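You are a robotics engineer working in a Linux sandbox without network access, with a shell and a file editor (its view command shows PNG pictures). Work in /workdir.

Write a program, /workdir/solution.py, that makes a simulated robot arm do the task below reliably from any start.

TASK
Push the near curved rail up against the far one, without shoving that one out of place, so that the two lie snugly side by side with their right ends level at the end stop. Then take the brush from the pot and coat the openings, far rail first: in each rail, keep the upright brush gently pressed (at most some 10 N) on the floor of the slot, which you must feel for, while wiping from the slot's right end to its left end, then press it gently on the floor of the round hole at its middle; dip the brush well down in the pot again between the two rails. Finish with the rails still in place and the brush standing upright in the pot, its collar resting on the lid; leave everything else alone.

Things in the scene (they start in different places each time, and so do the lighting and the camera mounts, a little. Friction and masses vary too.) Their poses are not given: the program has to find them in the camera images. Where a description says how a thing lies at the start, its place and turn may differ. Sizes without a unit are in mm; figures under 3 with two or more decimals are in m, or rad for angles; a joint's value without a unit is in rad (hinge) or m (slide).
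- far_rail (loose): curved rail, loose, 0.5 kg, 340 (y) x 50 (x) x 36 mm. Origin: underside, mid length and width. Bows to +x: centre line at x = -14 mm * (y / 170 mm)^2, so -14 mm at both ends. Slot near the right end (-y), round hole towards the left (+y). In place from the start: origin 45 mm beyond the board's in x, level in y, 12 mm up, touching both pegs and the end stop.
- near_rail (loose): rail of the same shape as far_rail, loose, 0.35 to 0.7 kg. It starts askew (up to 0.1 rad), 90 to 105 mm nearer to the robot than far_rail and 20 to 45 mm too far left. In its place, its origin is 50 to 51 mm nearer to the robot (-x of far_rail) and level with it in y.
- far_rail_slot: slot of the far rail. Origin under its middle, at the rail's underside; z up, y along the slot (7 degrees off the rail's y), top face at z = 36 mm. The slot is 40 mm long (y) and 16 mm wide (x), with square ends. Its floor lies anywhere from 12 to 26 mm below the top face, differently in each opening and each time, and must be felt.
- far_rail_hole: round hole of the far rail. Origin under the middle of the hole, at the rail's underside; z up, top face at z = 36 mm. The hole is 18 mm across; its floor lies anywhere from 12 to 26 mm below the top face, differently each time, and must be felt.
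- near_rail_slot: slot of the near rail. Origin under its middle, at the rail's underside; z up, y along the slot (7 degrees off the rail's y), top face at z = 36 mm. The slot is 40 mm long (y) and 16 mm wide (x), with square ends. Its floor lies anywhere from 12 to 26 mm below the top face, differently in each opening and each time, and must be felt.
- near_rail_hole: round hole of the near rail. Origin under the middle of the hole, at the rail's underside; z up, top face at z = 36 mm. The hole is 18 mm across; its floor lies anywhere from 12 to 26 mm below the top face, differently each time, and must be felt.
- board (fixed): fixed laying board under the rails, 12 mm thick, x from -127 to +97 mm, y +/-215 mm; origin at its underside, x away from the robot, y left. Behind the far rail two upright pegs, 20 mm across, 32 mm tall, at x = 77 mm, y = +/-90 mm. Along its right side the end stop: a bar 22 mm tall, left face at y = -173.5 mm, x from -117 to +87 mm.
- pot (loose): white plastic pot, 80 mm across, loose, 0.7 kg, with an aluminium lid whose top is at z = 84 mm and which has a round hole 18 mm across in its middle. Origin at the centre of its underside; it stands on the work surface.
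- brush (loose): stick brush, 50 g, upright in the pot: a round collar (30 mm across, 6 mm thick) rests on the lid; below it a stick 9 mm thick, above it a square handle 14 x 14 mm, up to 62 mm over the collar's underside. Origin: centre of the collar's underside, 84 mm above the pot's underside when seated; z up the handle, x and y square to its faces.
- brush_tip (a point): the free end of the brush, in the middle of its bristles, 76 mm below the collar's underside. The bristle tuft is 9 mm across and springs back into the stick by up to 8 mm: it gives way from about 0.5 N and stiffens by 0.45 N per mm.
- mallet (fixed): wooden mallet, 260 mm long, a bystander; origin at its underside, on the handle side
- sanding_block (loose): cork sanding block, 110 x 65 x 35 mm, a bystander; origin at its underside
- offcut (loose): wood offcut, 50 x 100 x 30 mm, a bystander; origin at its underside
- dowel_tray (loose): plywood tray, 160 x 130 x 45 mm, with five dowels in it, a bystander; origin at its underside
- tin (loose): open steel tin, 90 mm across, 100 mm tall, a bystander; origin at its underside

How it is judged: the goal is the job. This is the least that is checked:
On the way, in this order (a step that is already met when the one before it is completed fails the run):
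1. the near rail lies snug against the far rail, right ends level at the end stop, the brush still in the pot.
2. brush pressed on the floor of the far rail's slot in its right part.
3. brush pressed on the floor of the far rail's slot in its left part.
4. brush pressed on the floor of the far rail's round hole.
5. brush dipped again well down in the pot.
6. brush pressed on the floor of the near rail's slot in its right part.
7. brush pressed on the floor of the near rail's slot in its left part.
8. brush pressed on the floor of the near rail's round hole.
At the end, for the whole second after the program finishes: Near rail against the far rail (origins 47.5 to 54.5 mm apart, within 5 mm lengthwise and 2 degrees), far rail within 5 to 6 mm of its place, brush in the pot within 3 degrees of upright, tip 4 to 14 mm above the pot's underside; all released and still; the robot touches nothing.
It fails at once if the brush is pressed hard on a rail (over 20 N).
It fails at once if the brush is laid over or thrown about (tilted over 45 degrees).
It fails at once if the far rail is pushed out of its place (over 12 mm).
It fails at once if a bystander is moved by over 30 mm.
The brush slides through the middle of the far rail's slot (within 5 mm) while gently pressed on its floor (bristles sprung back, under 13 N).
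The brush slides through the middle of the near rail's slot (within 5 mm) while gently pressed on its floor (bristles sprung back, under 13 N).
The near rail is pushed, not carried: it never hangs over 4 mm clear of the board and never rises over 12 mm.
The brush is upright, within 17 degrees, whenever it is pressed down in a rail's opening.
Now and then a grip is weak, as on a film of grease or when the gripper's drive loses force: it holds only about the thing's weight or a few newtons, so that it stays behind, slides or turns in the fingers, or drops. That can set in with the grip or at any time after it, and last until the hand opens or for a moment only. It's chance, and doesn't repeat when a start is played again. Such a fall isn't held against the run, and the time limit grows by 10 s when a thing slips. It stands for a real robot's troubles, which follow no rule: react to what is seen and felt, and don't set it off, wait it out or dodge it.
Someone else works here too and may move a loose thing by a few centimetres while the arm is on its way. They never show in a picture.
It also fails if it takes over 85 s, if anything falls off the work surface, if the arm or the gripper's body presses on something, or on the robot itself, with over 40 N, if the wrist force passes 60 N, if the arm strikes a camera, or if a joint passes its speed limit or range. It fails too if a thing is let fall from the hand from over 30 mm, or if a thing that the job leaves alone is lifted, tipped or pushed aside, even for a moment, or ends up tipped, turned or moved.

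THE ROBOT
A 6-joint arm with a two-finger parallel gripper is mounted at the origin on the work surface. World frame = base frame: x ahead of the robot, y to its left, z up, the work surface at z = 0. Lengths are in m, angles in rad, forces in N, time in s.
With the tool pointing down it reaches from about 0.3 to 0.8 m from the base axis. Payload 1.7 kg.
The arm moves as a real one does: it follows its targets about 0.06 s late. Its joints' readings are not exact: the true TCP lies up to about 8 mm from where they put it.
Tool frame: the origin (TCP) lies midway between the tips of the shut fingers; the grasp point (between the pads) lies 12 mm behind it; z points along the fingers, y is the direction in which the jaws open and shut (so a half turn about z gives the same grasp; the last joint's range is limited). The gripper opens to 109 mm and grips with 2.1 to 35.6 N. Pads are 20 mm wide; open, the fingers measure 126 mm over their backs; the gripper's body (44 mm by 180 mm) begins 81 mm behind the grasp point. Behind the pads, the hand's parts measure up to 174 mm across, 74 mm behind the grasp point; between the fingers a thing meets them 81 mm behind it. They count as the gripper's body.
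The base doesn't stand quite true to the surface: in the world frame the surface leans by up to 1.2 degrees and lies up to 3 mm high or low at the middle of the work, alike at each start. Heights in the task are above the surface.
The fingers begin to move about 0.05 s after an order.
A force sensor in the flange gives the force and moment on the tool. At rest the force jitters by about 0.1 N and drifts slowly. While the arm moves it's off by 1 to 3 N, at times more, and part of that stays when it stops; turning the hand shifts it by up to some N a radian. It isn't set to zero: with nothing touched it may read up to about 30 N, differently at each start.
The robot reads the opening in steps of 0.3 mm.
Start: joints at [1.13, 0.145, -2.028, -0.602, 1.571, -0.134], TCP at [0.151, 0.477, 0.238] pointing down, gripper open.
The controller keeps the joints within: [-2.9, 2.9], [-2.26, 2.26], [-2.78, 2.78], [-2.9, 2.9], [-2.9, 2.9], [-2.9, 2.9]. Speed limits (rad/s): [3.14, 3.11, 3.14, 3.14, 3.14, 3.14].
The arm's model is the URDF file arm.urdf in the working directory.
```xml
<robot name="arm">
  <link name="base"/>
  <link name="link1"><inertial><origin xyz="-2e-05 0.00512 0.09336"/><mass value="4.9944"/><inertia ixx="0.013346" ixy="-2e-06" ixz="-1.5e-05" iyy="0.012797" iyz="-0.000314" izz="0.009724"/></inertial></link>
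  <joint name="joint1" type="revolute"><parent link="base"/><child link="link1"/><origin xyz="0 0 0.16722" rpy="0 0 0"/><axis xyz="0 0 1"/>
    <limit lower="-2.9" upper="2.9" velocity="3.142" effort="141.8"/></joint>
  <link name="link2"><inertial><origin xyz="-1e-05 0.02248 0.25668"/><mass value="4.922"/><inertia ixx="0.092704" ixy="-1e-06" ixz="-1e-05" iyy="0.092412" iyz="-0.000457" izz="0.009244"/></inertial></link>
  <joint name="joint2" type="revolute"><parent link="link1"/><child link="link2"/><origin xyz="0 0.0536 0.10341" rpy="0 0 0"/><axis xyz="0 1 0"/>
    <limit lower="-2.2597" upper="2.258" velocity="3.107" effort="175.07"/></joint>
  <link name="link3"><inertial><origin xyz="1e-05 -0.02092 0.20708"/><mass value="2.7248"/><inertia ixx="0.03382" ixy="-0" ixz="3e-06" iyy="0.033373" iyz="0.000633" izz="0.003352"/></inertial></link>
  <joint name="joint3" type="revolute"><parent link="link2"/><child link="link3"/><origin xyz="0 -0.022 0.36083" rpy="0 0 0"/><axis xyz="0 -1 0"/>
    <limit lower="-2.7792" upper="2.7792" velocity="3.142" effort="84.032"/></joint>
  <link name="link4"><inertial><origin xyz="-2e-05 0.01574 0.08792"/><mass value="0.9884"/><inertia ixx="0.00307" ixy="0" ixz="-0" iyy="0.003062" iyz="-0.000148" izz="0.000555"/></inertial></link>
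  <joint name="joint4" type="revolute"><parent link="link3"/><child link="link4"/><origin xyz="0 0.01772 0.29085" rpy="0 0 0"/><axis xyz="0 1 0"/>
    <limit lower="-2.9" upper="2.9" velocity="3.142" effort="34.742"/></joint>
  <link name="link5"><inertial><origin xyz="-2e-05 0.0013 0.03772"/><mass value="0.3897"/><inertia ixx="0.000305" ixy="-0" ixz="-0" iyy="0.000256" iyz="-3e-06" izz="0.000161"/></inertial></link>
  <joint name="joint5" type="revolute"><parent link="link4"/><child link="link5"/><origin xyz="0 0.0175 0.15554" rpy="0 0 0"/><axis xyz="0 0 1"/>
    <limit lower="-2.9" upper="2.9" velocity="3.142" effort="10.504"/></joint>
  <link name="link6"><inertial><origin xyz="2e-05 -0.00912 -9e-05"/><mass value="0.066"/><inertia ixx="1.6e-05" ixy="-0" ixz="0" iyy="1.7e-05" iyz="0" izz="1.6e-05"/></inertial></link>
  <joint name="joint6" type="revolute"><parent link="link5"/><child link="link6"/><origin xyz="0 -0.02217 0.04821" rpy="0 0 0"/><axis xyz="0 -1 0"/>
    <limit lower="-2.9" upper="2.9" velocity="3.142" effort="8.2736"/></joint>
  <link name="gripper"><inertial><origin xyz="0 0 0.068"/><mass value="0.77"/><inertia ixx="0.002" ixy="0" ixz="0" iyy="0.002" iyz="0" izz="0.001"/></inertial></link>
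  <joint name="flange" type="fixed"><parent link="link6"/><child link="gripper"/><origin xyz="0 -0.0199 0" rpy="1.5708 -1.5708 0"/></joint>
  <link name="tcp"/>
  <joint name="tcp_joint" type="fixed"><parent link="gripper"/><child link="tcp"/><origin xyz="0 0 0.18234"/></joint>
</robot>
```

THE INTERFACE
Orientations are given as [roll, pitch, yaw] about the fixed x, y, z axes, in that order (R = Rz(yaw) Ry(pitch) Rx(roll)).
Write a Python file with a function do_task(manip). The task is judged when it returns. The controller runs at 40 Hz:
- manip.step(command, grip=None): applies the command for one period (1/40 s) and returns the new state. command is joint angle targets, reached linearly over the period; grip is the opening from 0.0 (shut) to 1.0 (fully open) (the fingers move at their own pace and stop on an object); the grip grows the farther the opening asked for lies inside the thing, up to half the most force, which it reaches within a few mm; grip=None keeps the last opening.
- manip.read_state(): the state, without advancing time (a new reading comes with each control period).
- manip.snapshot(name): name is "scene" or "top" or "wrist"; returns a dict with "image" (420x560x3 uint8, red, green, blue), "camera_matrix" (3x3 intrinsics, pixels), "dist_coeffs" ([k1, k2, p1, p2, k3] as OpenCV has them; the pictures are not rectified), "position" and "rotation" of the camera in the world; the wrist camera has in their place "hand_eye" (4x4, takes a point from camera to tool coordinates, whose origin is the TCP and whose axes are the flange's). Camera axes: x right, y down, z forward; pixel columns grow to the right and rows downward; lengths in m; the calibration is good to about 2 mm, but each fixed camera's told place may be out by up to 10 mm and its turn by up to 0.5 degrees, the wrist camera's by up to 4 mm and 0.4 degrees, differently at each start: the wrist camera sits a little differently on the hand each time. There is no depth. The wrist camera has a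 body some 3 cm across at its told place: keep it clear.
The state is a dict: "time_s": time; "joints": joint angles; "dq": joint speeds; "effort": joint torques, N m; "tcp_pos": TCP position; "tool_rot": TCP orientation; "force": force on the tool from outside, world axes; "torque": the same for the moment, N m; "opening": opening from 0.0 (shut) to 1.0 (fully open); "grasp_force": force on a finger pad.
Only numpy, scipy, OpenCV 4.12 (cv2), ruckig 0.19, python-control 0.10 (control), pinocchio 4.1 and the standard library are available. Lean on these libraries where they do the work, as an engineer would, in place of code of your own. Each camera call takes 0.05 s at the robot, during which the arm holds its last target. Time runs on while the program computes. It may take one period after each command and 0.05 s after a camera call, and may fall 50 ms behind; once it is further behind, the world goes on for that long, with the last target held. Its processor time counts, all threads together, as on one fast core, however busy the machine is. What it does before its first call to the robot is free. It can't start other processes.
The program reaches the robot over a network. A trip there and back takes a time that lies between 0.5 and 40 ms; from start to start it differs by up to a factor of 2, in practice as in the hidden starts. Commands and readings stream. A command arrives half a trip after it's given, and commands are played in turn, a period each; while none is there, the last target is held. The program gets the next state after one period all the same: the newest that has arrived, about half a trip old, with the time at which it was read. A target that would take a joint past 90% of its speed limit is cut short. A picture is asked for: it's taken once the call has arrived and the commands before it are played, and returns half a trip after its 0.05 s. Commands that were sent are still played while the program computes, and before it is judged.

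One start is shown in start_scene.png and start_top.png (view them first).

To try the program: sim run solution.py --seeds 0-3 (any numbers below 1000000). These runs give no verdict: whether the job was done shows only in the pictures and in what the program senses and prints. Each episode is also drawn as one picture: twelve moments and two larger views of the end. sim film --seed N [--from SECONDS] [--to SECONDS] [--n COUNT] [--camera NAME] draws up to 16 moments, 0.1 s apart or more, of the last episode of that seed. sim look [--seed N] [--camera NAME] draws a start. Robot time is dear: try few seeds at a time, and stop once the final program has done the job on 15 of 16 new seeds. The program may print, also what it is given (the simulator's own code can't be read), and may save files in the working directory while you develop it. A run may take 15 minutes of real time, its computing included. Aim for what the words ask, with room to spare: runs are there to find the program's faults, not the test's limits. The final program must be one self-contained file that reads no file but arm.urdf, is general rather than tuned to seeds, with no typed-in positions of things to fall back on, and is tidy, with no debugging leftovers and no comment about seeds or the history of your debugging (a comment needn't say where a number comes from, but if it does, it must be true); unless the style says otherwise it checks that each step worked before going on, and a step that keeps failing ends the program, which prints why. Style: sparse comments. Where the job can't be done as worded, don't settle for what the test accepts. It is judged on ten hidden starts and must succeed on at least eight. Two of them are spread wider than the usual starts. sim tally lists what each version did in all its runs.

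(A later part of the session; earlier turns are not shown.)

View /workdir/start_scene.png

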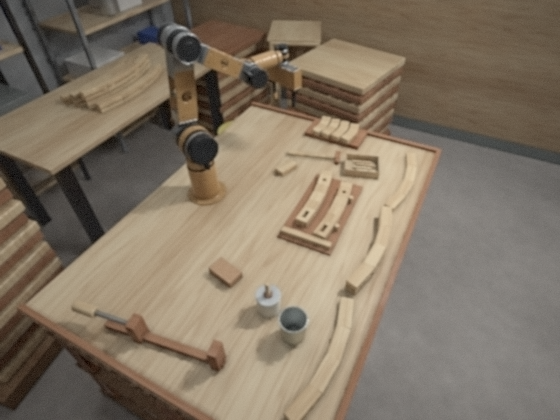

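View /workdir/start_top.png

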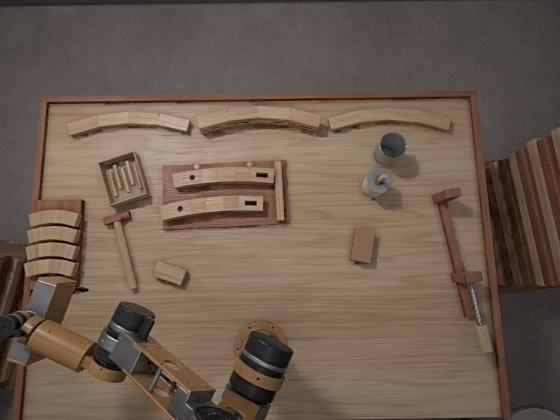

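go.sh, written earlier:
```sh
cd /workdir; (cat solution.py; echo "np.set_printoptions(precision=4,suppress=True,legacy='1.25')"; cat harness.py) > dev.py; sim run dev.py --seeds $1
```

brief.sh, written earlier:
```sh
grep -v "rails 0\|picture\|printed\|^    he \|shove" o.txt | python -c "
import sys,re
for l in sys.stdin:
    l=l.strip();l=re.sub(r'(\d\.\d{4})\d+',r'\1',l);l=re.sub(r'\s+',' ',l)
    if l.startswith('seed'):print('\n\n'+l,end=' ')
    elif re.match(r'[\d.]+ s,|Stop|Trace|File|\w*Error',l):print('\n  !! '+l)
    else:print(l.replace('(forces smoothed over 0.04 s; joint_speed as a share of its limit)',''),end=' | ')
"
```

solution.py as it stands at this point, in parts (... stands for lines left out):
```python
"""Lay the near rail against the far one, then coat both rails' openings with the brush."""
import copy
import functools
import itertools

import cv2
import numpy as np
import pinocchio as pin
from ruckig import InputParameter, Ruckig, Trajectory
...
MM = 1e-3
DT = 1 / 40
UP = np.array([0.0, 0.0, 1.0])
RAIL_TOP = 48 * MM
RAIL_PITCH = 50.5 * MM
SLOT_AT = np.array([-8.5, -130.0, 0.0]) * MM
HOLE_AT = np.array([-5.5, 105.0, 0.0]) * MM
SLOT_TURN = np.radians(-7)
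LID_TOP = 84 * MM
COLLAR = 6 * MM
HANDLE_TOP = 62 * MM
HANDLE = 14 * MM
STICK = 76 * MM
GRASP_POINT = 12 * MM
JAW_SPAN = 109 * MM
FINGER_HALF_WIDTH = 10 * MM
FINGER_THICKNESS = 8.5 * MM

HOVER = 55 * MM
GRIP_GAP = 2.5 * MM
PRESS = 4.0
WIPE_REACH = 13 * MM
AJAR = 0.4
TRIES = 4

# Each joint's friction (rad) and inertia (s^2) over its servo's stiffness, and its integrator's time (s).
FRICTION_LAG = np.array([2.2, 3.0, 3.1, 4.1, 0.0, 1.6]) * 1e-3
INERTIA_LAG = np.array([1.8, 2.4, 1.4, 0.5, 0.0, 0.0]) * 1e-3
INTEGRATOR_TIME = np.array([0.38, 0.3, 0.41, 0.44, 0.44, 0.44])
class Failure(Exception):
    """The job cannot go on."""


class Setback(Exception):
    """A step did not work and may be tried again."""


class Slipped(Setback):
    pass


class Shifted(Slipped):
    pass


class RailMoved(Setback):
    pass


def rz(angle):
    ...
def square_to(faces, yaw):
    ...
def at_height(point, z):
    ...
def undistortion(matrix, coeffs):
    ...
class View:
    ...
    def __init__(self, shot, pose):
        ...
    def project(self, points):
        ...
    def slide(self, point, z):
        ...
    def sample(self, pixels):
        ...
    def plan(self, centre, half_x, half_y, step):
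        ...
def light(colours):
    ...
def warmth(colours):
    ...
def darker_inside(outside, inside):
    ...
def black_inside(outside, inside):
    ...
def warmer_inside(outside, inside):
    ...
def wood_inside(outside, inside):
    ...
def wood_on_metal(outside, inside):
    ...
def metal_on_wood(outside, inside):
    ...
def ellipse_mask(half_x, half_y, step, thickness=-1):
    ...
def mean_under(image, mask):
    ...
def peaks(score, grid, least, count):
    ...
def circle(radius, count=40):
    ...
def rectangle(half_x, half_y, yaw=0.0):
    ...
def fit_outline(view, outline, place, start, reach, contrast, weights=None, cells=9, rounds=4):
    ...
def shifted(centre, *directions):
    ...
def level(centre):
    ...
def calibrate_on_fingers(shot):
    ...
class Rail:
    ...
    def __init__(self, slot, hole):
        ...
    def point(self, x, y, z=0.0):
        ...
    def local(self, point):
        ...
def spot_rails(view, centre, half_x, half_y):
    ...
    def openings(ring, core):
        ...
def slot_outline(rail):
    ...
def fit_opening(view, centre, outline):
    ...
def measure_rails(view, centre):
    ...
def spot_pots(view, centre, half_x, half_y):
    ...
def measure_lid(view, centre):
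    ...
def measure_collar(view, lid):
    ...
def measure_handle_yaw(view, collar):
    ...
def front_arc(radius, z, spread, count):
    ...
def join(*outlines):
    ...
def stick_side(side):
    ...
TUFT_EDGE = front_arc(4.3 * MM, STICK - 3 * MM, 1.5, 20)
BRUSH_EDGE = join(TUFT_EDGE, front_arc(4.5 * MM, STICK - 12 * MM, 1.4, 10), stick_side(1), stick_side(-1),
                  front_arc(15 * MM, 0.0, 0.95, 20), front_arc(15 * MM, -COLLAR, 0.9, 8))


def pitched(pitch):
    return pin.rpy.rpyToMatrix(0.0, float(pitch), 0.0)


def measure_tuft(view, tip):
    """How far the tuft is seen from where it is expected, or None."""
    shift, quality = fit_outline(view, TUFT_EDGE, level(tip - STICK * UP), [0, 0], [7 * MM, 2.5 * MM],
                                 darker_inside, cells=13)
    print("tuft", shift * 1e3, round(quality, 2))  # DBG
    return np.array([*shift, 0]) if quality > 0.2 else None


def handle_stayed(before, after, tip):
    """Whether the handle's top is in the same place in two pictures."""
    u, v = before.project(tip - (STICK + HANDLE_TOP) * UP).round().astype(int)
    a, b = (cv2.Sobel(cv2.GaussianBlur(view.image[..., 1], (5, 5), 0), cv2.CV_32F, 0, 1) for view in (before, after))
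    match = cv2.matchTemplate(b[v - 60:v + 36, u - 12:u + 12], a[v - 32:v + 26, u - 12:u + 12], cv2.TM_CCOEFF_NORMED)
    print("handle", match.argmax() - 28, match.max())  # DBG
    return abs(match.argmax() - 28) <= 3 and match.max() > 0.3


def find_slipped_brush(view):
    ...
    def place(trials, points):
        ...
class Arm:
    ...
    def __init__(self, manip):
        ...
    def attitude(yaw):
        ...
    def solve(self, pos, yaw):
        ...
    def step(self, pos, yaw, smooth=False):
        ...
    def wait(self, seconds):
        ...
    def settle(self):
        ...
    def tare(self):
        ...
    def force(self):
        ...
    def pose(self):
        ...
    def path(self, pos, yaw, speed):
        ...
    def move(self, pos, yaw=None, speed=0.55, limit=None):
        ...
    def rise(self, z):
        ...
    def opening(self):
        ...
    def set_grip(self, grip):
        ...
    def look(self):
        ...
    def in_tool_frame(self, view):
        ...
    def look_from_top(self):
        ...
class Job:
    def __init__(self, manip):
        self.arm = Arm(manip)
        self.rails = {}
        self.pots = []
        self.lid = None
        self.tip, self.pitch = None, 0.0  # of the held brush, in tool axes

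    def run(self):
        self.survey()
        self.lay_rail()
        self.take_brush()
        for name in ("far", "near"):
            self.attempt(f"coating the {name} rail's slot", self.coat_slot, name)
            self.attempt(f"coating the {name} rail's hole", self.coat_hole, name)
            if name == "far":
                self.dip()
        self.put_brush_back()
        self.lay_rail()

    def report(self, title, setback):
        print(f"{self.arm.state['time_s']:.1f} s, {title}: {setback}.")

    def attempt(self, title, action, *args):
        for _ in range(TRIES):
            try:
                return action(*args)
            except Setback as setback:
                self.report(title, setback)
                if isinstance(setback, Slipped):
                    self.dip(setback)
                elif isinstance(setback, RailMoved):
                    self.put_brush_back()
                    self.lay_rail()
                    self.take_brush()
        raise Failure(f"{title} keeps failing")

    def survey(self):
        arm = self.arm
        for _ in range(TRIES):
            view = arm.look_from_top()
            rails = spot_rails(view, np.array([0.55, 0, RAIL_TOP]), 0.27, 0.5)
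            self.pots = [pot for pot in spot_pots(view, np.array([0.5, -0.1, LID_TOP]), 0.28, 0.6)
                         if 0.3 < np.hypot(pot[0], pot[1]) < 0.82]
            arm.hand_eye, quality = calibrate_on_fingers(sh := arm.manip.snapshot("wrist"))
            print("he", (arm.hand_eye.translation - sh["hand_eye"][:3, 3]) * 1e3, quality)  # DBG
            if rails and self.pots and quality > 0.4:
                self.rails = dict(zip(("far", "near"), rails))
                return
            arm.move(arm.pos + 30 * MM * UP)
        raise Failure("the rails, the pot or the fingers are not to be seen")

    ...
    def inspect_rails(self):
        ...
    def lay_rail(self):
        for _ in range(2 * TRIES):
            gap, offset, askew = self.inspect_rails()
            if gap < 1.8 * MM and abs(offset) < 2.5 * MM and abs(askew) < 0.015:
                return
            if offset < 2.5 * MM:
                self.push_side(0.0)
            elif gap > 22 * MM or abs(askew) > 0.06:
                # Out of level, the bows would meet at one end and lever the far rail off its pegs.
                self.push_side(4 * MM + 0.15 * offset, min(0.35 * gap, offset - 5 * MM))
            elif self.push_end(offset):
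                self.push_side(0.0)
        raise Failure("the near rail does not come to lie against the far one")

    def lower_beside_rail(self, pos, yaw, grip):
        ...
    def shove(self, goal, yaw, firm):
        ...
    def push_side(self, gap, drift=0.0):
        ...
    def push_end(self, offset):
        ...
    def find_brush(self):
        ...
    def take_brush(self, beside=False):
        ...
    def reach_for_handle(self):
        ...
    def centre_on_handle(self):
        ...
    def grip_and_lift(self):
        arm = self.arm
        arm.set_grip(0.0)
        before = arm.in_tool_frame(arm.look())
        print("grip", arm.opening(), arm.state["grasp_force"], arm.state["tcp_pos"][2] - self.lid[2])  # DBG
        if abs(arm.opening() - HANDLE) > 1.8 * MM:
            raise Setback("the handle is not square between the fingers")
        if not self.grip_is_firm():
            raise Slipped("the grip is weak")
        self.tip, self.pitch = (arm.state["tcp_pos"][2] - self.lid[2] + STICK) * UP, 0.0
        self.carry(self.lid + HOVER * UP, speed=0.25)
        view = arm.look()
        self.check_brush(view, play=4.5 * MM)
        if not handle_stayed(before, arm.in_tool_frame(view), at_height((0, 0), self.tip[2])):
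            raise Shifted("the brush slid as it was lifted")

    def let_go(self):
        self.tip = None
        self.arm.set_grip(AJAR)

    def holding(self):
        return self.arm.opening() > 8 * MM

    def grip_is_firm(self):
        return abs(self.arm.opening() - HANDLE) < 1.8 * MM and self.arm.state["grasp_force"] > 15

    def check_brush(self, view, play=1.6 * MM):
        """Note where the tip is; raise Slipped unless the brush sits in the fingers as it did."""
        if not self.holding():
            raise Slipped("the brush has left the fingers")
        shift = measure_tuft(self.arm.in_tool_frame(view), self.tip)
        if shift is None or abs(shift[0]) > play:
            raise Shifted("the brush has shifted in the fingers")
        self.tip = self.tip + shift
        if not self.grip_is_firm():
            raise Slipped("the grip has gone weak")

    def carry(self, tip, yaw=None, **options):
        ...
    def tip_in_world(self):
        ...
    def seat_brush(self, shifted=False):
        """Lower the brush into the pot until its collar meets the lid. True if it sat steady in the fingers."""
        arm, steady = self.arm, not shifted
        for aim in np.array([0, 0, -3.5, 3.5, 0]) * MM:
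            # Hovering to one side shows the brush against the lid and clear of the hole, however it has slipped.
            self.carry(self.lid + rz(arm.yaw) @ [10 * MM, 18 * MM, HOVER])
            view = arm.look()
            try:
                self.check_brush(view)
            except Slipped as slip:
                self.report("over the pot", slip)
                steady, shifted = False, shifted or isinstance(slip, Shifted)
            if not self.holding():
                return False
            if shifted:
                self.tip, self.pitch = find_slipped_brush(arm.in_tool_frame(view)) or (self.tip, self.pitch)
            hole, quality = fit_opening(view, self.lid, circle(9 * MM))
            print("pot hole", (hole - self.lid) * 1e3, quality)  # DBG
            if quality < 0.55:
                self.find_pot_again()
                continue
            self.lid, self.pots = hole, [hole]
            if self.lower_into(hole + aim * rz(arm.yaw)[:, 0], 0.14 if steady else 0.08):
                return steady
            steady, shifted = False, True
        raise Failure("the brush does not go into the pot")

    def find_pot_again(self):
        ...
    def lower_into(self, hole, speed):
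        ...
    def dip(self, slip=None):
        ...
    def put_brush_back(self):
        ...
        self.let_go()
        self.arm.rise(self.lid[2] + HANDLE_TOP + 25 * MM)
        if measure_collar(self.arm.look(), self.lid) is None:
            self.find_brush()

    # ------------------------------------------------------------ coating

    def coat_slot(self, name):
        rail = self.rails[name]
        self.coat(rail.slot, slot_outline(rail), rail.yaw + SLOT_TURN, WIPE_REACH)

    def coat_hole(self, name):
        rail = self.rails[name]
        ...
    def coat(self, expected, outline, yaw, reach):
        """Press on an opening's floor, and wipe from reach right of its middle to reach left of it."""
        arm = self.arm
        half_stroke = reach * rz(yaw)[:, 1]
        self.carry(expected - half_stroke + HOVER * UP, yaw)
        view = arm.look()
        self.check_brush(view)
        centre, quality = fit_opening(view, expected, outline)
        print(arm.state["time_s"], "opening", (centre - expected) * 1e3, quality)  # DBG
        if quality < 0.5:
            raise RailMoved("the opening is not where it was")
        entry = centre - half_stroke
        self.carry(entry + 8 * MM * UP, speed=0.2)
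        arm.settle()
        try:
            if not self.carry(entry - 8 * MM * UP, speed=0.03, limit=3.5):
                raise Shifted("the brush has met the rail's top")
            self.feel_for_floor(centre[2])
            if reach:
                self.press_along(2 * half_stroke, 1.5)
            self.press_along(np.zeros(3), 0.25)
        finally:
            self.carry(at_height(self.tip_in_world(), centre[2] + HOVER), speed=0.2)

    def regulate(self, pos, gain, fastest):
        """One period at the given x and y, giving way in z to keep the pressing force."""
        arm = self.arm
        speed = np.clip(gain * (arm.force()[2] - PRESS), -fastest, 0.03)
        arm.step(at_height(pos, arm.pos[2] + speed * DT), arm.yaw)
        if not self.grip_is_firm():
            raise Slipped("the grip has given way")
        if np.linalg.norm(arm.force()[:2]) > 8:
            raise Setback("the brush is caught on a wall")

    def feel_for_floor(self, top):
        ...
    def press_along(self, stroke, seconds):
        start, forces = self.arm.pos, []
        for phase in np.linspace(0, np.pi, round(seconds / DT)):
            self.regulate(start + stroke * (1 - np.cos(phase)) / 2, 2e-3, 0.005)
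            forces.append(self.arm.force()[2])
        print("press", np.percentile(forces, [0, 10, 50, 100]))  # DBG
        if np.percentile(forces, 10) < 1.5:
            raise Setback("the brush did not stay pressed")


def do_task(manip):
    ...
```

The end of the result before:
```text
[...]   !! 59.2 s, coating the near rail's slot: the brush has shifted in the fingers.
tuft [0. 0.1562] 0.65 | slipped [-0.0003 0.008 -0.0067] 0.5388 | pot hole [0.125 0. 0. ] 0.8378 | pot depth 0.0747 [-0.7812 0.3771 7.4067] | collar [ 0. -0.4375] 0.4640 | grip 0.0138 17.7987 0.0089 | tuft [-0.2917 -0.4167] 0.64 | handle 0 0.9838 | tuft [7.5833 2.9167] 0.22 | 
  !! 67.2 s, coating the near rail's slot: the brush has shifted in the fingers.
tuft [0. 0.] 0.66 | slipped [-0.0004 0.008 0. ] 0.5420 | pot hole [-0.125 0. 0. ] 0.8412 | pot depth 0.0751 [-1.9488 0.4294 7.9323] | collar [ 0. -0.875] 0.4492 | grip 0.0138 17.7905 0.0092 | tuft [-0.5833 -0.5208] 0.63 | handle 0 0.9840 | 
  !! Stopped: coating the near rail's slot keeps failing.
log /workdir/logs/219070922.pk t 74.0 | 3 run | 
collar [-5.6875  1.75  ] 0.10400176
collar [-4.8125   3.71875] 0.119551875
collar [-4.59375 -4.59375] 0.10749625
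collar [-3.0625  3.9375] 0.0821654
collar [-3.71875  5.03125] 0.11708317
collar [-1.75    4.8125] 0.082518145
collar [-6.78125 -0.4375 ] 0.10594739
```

```bash
cd /workdir; python - <<'E'
s=open('solution.py').read()
def rep(a,b):
    global s
    assert a in s,a
    s=s.replace(a,b)
def between(a,b,new):
    global s
    i=s.index(a);j=s.index(b,i);s=s[:i]+new+s[j:]
rep('''class Slipped(Setback):
    pass


class Shifted(Slipped):
    pass


class RailMoved(Setback):
    pass
''','''class Slipped(Setback):
    """The brush has to be gripped afresh."""


class Shifted(Slipped):
    """The brush's place in the fingers is no longer known."""
''')
between("                elif isinstance(setback, RailMoved)","        raise Failure(f\"{title}","")
between("def measure_tuft","def handle_stayed",'''def measure_tuft(view, tip):
    """How far the tuft is seen from where it is expected, and how clearly."""
    shift, quality = fit_outline(view, TUFT_EDGE, level(tip - STICK * UP), [0, 0], [7 * MM, 2.5 * MM],
                                 darker_inside, cells=13)
    print("tuft", shift * 1e3, round(quality, 2))  # DBG
    return np.array([*shift, 0]), quality


''')
rep('''        self.tip, self.pitch = None, 0.0  # of the held brush, in tool axes
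''','''        self.tip, self.pitch = None, 0.0  # of the held brush, in tool axes
        self.tip_seen = False
''')
between("        self.tip, self.pitch = (arm.state","    def let_go",'''        self.tip, self.pitch, self.tip_seen = (arm.state["tcp_pos"][2] - self.lid[2] + STICK) * UP, 0.0, False
        self.carry(self.lid + HOVER * UP, speed=0.25)
        view = arm.look()
        if not handle_stayed(before, arm.in_tool_frame(view), self.tip):
            raise Shifted("the brush slid as it was lifted")
        # The grey tuft may fade against the lid; it is looked at again over the rail.
        with contextlib.suppress(Shifted):
            self.check_brush(view)

''')
rep("import copy","import contextlib\nimport copy")
between("    def check_brush","    def carry",'''    def check_brush(self, view, clarity=0.33):
        """Note where the tip is; raise Slipped unless the brush sits in the fingers as it did."""
        if not self.holding():
            raise Slipped("the brush has left the fingers")
        shift, quality = measure_tuft(self.arm.in_tool_frame(view), self.tip)
        stayed = quality > clarity and abs(shift[0]) < (1.6 if self.tip_seen else 4.0) * MM
        if stayed:
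            self.tip, self.tip_seen = self.tip + shift, True
        if not self.grip_is_firm():
            raise (Slipped if stayed else Shifted)("the grip has gone weak")
        if not stayed:
            raise Shifted("the brush has shifted in the fingers")

''')
rep('''        # The grey tuft may fade against the lid; it is looked at again over the rail.
        with contextlib.suppress(Shifted):
            self.check_brush(view)
''','''        try:
            self.check_brush(view)
        except Slipped:
            # The grey tuft may merely fade against the lid; it is looked at again over the rail.
            if not self.grip_is_firm():
                raise
''')
rep("import contextlib\n","")
rep('''                self.check_brush(view)
            except Slipped as slip''','''                self.check_brush(view, clarity=0.2)
            except Slipped as slip''')
rep('''                self.attempt''' if False else '''            self.attempt(f"coating the {name} rail's slot", self.coat_slot, name)
            self.attempt(f"coating the {name} rail's hole", self.coat_hole, name)
''','''            for opening in ("slot", "hole"):
                self.coat(name, opening)
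''')
between("    def report(","    def survey",'''    def report(self, title, news):
        print(f"{self.arm.state['time_s']:.1f} s, {title}: {news}.")

''')
between("    def coat_slot","    def regulate",'''    def coat(self, name, opening):
        title = f"coating the {name} rail's {opening}"
        for _ in range(TRIES):
            try:
                forces = self.press_in(*self.hover_over(name, opening))
                self.report(title, f"done with {min(forces):.1f} to {max(forces):.1f} N")
                return
            except Setback as setback:
                self.report(title, setback)
                if isinstance(setback, Slipped):
                    self.dip(setback)
        raise Failure(f"{title} keeps failing")

    def hover_over(self, name, opening):
        """Check the opening and the brush from above; returns where to enter it and the stroke to wipe."""
        rail = self.rails[name]
        expected, yaw = getattr(rail, opening), rail.yaw + SLOT_TURN
        outline, length = (slot_outline(rail), WIPE_LENGTH) if opening == "slot" else (circle(9 * MM), 0.0)
        stroke = length * rz(yaw)[:, 1]
        self.carry(expected - stroke / 2 + HOVER * UP, yaw)
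        view = self.arm.look()
        centre, quality = fit_opening(view, expected, outline)
        print(self.arm.state["time_s"], "opening", (centre - expected) * 1e3, quality)  # DBG
        if quality < 0.5:
            self.inspect_rails()
            if np.linalg.norm(getattr(self.rails[name], opening) - expected) < 4 * MM:
                raise Shifted("the brush hides the opening")
            raise Setback("the rail has been moved")
        self.check_brush(view)
        return centre - stroke / 2, stroke

    def press_in(self, entry, stroke):
        self.carry(entry + 8 * MM * UP, speed=0.2)
        self.arm.settle()
        try:
            if not self.carry(entry - 8 * MM * UP, speed=0.03, limit=3.5):
                raise Shifted("the brush has met the rail's top")
            self.feel_for_floor(entry[2])
            forces = self.press_along(stroke, 1.5) if stroke.any() else []
            return forces + self.press_along(np.zeros(3), 0.3)
        finally:
            self.carry(at_height(self.tip_in_world(), entry[2] + HOVER), speed=0.2)

''')
rep("WIPE_REACH = 13 * MM","WIPE_LENGTH = 26 * MM")
rep('''            raise Setback("the brush did not stay pressed")
''','''            raise Setback("the brush did not stay pressed")
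        return forces
''')
rep('''abs(askew) < 0.015:
''','''abs(askew) < 0.015:
                self.report("the near rail lies in place", f"{(gap + RAIL_PITCH) / MM:.1f} mm from the far one, "
                            f"{offset / MM:.1f} mm out of level, {np.degrees(askew):.1f} degrees askew")
''')
open('solution.py','w').write(s)
E
cat > inj.py <<'E'

_c=Job.coat
def c(j,name,op):
    _c(j,name,op)
    if (name,op)==('far','hole'):
        r=j.rails['near'];d=np.array([-.015,.025,0]);j.rails['near']=Rail(r.slot+d,r.hole+d)
Job.coat=c
E
(cat solution.py inj.py; echo "np.set_printoptions(precision=4,suppress=True,legacy='1.25')"; cat harness.py) > dev.py; sim run dev.py --seeds 20 > o.txt; sh go.sh 21-26 >> o.txt;  sed -i '/press \[/d;/floor 0/d;/pot depth/d' o.txt; sed -i 's/elif re.match/elif "done with" not in l and "in place" not in l and re.match/' brief.sh; sh brief.sh
```

```text
  File "<string>", line 6
    elif done
             ^
SyntaxError: expected ':'
```

```bash
cd /workdir; sed -i "s/\"done with\"/'done with'/;s/\"in place\"/'in place'/" brief.sh; sh brief.sh
```

```text


seed 20: ran (64.03 s, 0.25 s of it while the program computed) peaks : {'wrist_N': 16.89, 'joint_speed': 0.54} | 2.275 far [ 0.5533 -0.108 0.0469] 0.0106 near [-94.8814 31.3378 0.0048] | 7.3417 far [ 0.5528 -0.108 0.0458] 0.0106 near [-59.037 20.0645 0.008 ] | 17.1333 far [ 0.5529 -0.108 0.0463] 0.0101 near [-50.6421 -0.8502 0.0016] | 17.1 s, the near rail lies in place: 50.6 mm from the far one, -0.9 mm out of level, 0.1 degrees askew. | lid [ 0.544 -0.432 0.084] [ 0.5458 -0.4325 0.0838] 0.4858 | collar [0.2188 0. ] 0.5779 | collar [-0.2188 -0.875 ] 0.6080 | lid touch -0.0003 | grip 0.0138 17.7935 0.0095 | handle 0 0.8929 | tuft [-0.1458 -0.5208] 0.9 | 25.4333 opening [ 0. -0.625 0. ] 0.8737 | tuft [ 0.1458 -0.0521] 0.88 | 31.0 s, coating the far rail's slot: done with 2.9 to 4.5 N. | 32.275 opening [ 0.25 -2. 0. ] 0.8660 | tuft [0. 0.] 0.84 | 36.1 s, coating the far rail's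 hole: done with 3.9 to 4.1 N. | tuft [-0.1458 0.1562] 0.92 | pot hole [ 0. -0.375 0. ] 0.9061 | 42.7417 opening [-4. -4.125 0. ] 0.1245 | 43.7833 far [ 0.5531 -0.1082 0.0463] 0.0117 near [-50.6275 -0.7199 0. ] | 
  !! 43.8 s, coating the near rail's slot: the rail has been moved.
44.875 opening [-0.25 0.25 0. ] 0.8391 | tuft [ 0.1458 -0.0521] 0.86 | 50.3 s, coating the near rail's slot: done with 2.7 to 4.5 N. | 51.55 opening [ 0.375 -1.25 0. ] 0.8425 | tuft [ 0. -0.1563] 0.84 | 55.4 s, coating the near rail's hole: done with 3.7 to 4.3 N. | tuft [-0.1458 0.2083] 0.92 | pot hole [0. 0.125 0. ] 0.9065 | collar [ 0.6563 -0.4375] 0.5990 | 62.575 far [ 0.553 -0.1082 0.0466] 0.0096 near [-50.5981 -0.757 0.0011] | 62.6 s, the near rail lies in place: 50.6 mm from the far one, -0.8 mm out of level, 0.1 degrees askew. | Done. | log /workdir/logs/219231212.pk t 62.5 | 1 run | 

seed 21: ran (62.68 s, 0.37 s of it while the program computed) peaks : {'wrist_N': 17.8, 'joint_speed': 0.64} | 2.125 far [0.5084 0.0403 0.0465] -0.0509 near [-90.9578 36.9654 0.0834] | 7.0917 far [0.5079 0.0404 0.0459] -0.0501 near [-59.0459 24.4213 0.0058] | 16.8583 far [0.5077 0.0407 0.0457] -0.0495 near [-50.5669 -0.4403 -0. ] | 16.9 s, the near rail lies in place: 50.6 mm from the far one, -0.4 mm out of level, -0.0 degrees askew. | lid [ 0.548 -0.46 0.084] [ 0.5483 -0.4537 0.084 ] 0.4887 | collar [ 0. -0.2188] 0.4846 | collar [0. 0.4375] 0.4843 | lid touch -0.0005 | grip 0.0138 17.7943 0.0095 | handle 0 0.9704 | tuft [0.1458 0.1562] 0.42 | 25.1583 opening [-0.25 1.625 0. ] 0.8320 | tuft [ 0. -0.0521] 0.59 | 30.7 s, coating the far rail's slot: done with 3.1 to 5.1 N. | 31.975 opening [ 0.375 -1.5 0. ] 0.8532 | tuft [0. 0.] 0.59 | 35.9 s, coating the far rail's hole: done with 3.9 to 4.1 N. | tuft [ 0. -0.0521] 0.53 | pot hole [ 0.25 -0.5 0. ] 0.8799 | 43.0833 opening [0. 1.125 0. ] 0.7722 | tuft [0. 0.] 0.48 | 48.4 s, coating the near rail's slot: done with 3.3 to 5.2 N. | 49.65 opening [ 0.375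 -1.375 0. ] 0.8071 | tuft [-0.1458 0.0521] 0.48 | 53.4 s, coating the near rail's hole: done with 3.3 to 4.1 N. | tuft [ 0.1458 -0.0521] 0.52 | pot hole [0. 0.125 0. ] 0.8893 | collar [-0.4375 -0.875 ] 0.4869 | 61.2167 far [0.508 0.0407 0.0465] -0.0499 near [-50.7028 -0.6007 -0.0005] | 61.2 s, the near rail lies in place: 50.7 mm from the far one, -0.6 mm out of level, -0.0 degrees askew. | Done. | log /workdir/logs/219340306.pk t 61.1 | 

seed 22: ran (61.62 s, 0.57 s of it while the program computed) peaks : {'wrist_N': 18.23, 'joint_speed': 0.6} | 2.2 far [0.539 0.0306 0.0467] 0.0299 near [-104.282 33.8557 -0.0401] | 7.3417 far [0.5386 0.0304 0.0458] 0.0298 near [-58.4698 19.481 0.0075] | 17.0833 far [0.5385 0.0306 0.046 ] 0.0308 near [-50.6841 -0.7523 -0.0005] | 17.1 s, the near rail lies in place: 50.7 mm from the far one, -0.8 mm out of level, -0.0 degrees askew. | lid [ 0.48 -0.328 0.084] [ 0.4827 -0.3216 0.0848] 0.4717 | collar [-0.4375 0. ] 0.6129 | collar [ 0. -0.6562] 0.5740 | lid touch -0.0013 | grip 0.0138 17.7951 0.0094 | handle 0 0.9845 | tuft [-0.4375 -0.2083] 0.8 | 24.6583 opening [-0.625 0.625 0. ] 0.8480 | tuft [0. 0.0521] 0.77 | 30.1 s, coating the far rail's slot: done with 3.3 to 6.7 N. | 31.375 opening [ 0.75 -2. 0. ] 0.8661 | tuft [0. 0.] 0.75 | 35.5 s, coating the far rail's hole: done with 3.6 to 3.9 N. | tuft [0. 0.] 0.71 | pot hole [ 0. -0.125 0. ] 0.8532 | 42.0833 opening [-0.125 1.5 0. ] 0.8045 | tuft [0. 0.] 0.7 | 47.7 s, coating the near rail's slot: done with 3.0 to 4.1 N. | 48.9 opening [ 0.625 -1.5 0. ] 0.7907 | tuft [0.1458 0. ] 0.61 | 52.8 s, coating the near rail's hole: done with 4.2 to 5.1 N. | tuft [-0.1458 0. ] 0.71 | pot hole [ 0. -0.125 0. ] 0.8541 | collar [ 0.4375 -0.2187] 0.5529 | 60.0 far [0.5387 0.0306 0.0465] 0.0314 near [-50.6325 -0.795 -0.0016] | 60.0 s, the near rail lies in place: 50.6 mm from the far one, -0.8 mm out of level, -0.1 degrees askew. | Done. | log /workdir/logs/219337961.pk t 59.9 | 

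seed 23: ran (62.2 s, 0.43 s of it while the program computed) peaks : {'wrist_N': 21.27, 'joint_speed': 0.46} | 2.3083 far [ 0.61 -0.032 0.0469] -0.0498 near [-94.462 31.9289 0.0187] | 7.2917 far [ 0.6096 -0.0321 0.0464] -0.0502 near [-59.2344 19.2981 0.0028] | 17.1083 far [ 0.6098 -0.0319 0.0465] -0.05 near [-50.8053 -0.6788 -0.0016] | 17.1 s, the near rail lies in place: 50.8 mm from the far one, -0.7 mm out of level, -0.1 degrees askew. | lid [ 0.544 -0.382 0.084] [ 0.5414 -0.3825 0.0845] 0.5603 | collar [-0.4375 0.4375] 0.6823 | collar [ 0.2188 -0.6562] 0.6291 | lid touch -0.0011 | grip 0.0138 17.7908 0.0094 | handle 0 0.9633 | tuft [-0.2917 0.1042] 0.69 | 24.7083 opening [-0.125 0.75 0. ] 0.8464 | tuft [ 0. -0.1042] 0.71 | 30.5 s, coating the far rail's slot: done with 3.2 to 4.6 N. | 31.75 opening [ 0.125 -0.875 0. ] 0.8332 | tuft [ 0. -0.0521] 0.58 | 36.2 s, coating the far rail's hole: done with 3.4 to 4.0 N. | tuft [0. 0.0521] 0.69 | pot hole [0. 0.125 0. ] 0.8930 | 42.775 opening [0.625 1. 0. ] 0.8367 | tuft [0. 0.] 0.59 | 48.7 s, coating the near rail's slot: done with 3.1 to 5.6 N. | 49.9167 opening [ 0.125 -1. 0. ] 0.8078 | tuft [ 0. -0.0521] 0.55 | 53.5 s, coating the near rail's hole: done with 3.4 to 3.8 N. | tuft [0. 0.0521] 0.69 | pot hole [ 0. -0.125 0. ] 0.8926 | collar [ 0. -0.2187] 0.6293 | 60.6833 far [ 0.6099 -0.032 0.0469] -0.05 near [-50.8221 -0.6754 -0.001 ] | 60.7 s, the near rail lies in place: 50.8 mm from the far one, -0.7 mm out of level, -0.1 degrees askew. | Done. | log /workdir/logs/219339452.pk t 60.6 | 

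seed 24: ran (62.9 s, 0.64 s of it while the program computed) peaks : {'wrist_N': 19.71, 'joint_speed': 0.56} | 2.2333 far [0.5328 0.0946 0.0461] 0.0079 near [-93.7316 40.3952 0.0337] | 7.25 far [0.5323 0.0945 0.0454] 0.008 near [-59.4462 28.2152 0.008 ] | 17.1917 far [0.5324 0.0946 0.0458] 0.0085 near [-50.4004 -0.4961 0.0016] | 17.2 s, the near rail lies in place: 50.4 mm from the far one, -0.5 mm out of level, 0.1 degrees askew. | lid [ 0.454 -0.402 0.084] [ 0.4495 -0.4025 0.0845] 0.5736 | collar [-0.2187 -0.4375] 0.7202 | collar [-0.2188 -0.4375] 0.6733 | lid touch -0.0011 | grip 0.0138 17.7959 0.0094 | handle 0 0.8799 | tuft [ 0. -0.5729] 0.84 | 25.3 opening [0. 1.125 0. ] 0.8368 | tuft [0. 0.] 0.78 | 30.6 s, coating the far rail's slot: done with 2.8 to 4.2 N. | 31.8167 opening [ 0.875 -1.5 0. ] 0.8536 | tuft [0. 0.] 0.77 | 36.1 s, coating the far rail's hole: done with 3.5 to 4.1 N. | tuft [0. 0.] 0.86 | pot hole [-0.125 -0.625 0. ] 0.9088 | 43.225 opening [-0.25 1.625 0. ] 0.8002 | tuft [0. 0.1042] 0.73 | 48.5 s, coating the near rail's slot: done with 3.0 to 5.0 N. | 49.7667 opening [ 1. -1.125 0. ] 0.7835 | tuft [ 0. -0.1042] 0.73 | 53.6 s, coating the near rail's hole: done with 3.4 to 3.9 N. | tuft [0. 0.] 0.85 | pot hole [0. 0. 0.] 0.9092 | collar [ 0.2188 -0.4375] 0.6795 | 61.3917 far [0.5326 0.0948 0.0466] 0.0085 near [-50.348 -0.6207 0.0016] | 61.4 s, the near rail lies in place: 50.3 mm from the far one, -0.6 mm out of level, 0.1 degrees askew. | Done. | log /workdir/logs/219339429.pk t 61.3 | 

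seed 25: ran (60.73 s, 0.23 s of it while the program computed) peaks : {'wrist_N': 21.07, 'joint_speed': 0.49} | 2.0917 far [0.5955 0.0365 0.047 ] -0.0113 near [-103.3602 25.7696 0.1347] | 7.2083 far [0.5951 0.0363 0.0461] -0.0112 near [-57.1051 7.6302 0.0085] | 16.8083 far [0.5952 0.0364 0.0463] -0.0106 near [-50.6523 -0.7841 0.0005] | 16.8 s, the near rail lies in place: 50.7 mm from the far one, -0.8 mm out of level, 0.0 degrees askew. | lid [ 0.54 -0.272 0.084] [ 0.5337 -0.2705 0.085 ] 0.5467 | collar [-0.4375 0.2188] 0.5738 | collar [ 0.2188 -0.4375] 0.5054 | lid touch -0.0016 | grip 0.0138 17.8003 0.0094 | handle 0 0.9349 | tuft [ 0. -0.7292] 0.53 | 24.2917 opening [-0.375 0.25 0. ] 0.8619 | tuft [0. 0.0521] 0.74 | 29.6 s, coating the far rail's slot: done with 3.2 to 4.8 N. | 30.8083 opening [ 0.625 -1.625 0. ] 0.8433 | tuft [ 0. -0.0521] 0.64 | 35.1 s, coating the far rail's hole: done with 3.6 to 4.1 N. | tuft [ 0. -0.1042] 0.53 | pot hole [ 0.5 -0.125 0. ] 0.8801 | 41.5667 opening [-0.25 0.625 0. ] 0.8154 | tuft [0. 0.1042] 0.63 | 46.6 s, coating the near rail's slot: done with 2.7 to 4.1 N. | 47.8667 opening [ 0.75 -1.375 0. ] 0.8079 | tuft [ 0. -0.0521] 0.59 | 52.2 s, coating the near rail's hole: done with 4.2 to 5.9 N. | tuft [0. 0.] 0.54 | pot hole [-0.125 0. 0. ] 0.8814 | collar [-0.2188 0. ] 0.4737 | 59.3167 far [0.5953 0.0364 0.0468] -0.0101 near [-50.5441 -0.6961 -0. ] | 59.3 s, the near rail lies in place: 50.5 mm from the far one, -0.7 mm out of level, -0.0 degrees askew. | Done. | log /workdir/logs/219438601.pk t 59.2 | 

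seed 26: ran (61.82 s, 0.23 s of it while the program computed) peaks : {'wrist_N': 18.12, 'joint_speed': 0.43} | 2.0667 far [0.6246 0.0902 0.0461] 0.031 near [-96.9307 24.3887 0.0187] | 7.0833 far [0.6243 0.0899 0.0456] 0.0314 near [-58.0304 10.7747 -0.0011] | 16.6 far [0.6243 0.0902 0.0461] 0.0282 near [-50.4796 -0.5612 0.0021] | 16.6 s, the near rail lies in place: 50.5 mm from the far one, -0.6 mm out of level, 0.1 degrees askew. | lid [ 0.612 -0.308 0.084] [ 0.6135 -0.3035 0.0838] 0.4395 | collar [ 0.2188 -0.2188] 0.7645 | collar [ 0. -0.6562] 0.6619 | lid touch -0.0003 | grip 0.0138 17.7953 0.0095 | handle 0 0.9114 | tuft [-0.4375 -0.3125] 0.94 | 24.2667 opening [0.875 0.875 0. ] 0.8662 | tuft [0.2917 0. ] 0.89 | 30.0 s, coating the far rail's slot: done with 3.3 to 4.5 N. | 31.2583 opening [ 0. -0.875 0. ] 0.8837 | tuft [0. 0.] 0.86 | 35.7 s, coating the far rail's hole: done with 4.1 to 4.4 N. | tuft [-0.2917 0.0521] 0.95 | pot hole [ 0.375 -0.125 0. ] 0.9237 | 42.475 opening [0.875 0.75 0. ] 0.8216 | tuft [0.2917 0. ] 0.89 | 48.0 s, coating the near rail's slot: done with 3.5 to 6.6 N. | 49.1917 opening [ 0.25 -1.125 0. ] 0.8256 | tuft [ 0.1458 -0.0521] 0.85 | 53.0 s, coating the near rail's hole: done with 3.3 to 3.9 N. | tuft [-0.4375 0.0521] 0.95 | pot hole [-0.125 0. 0. ] 0.9240 | collar [ 0.4375 -0.2187] 0.7085 | 60.4 far [0.6243 0.0903 0.0463] 0.0292 near [-50.3989 -0.6433 0.0011] | 60.4 s, the near rail lies in place: 50.4 mm from the far one, -0.6 mm out of level, 0.1 degrees askew. | Done. | log /workdir/logs/219439119.pk t 60.3 | 6 run |
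```

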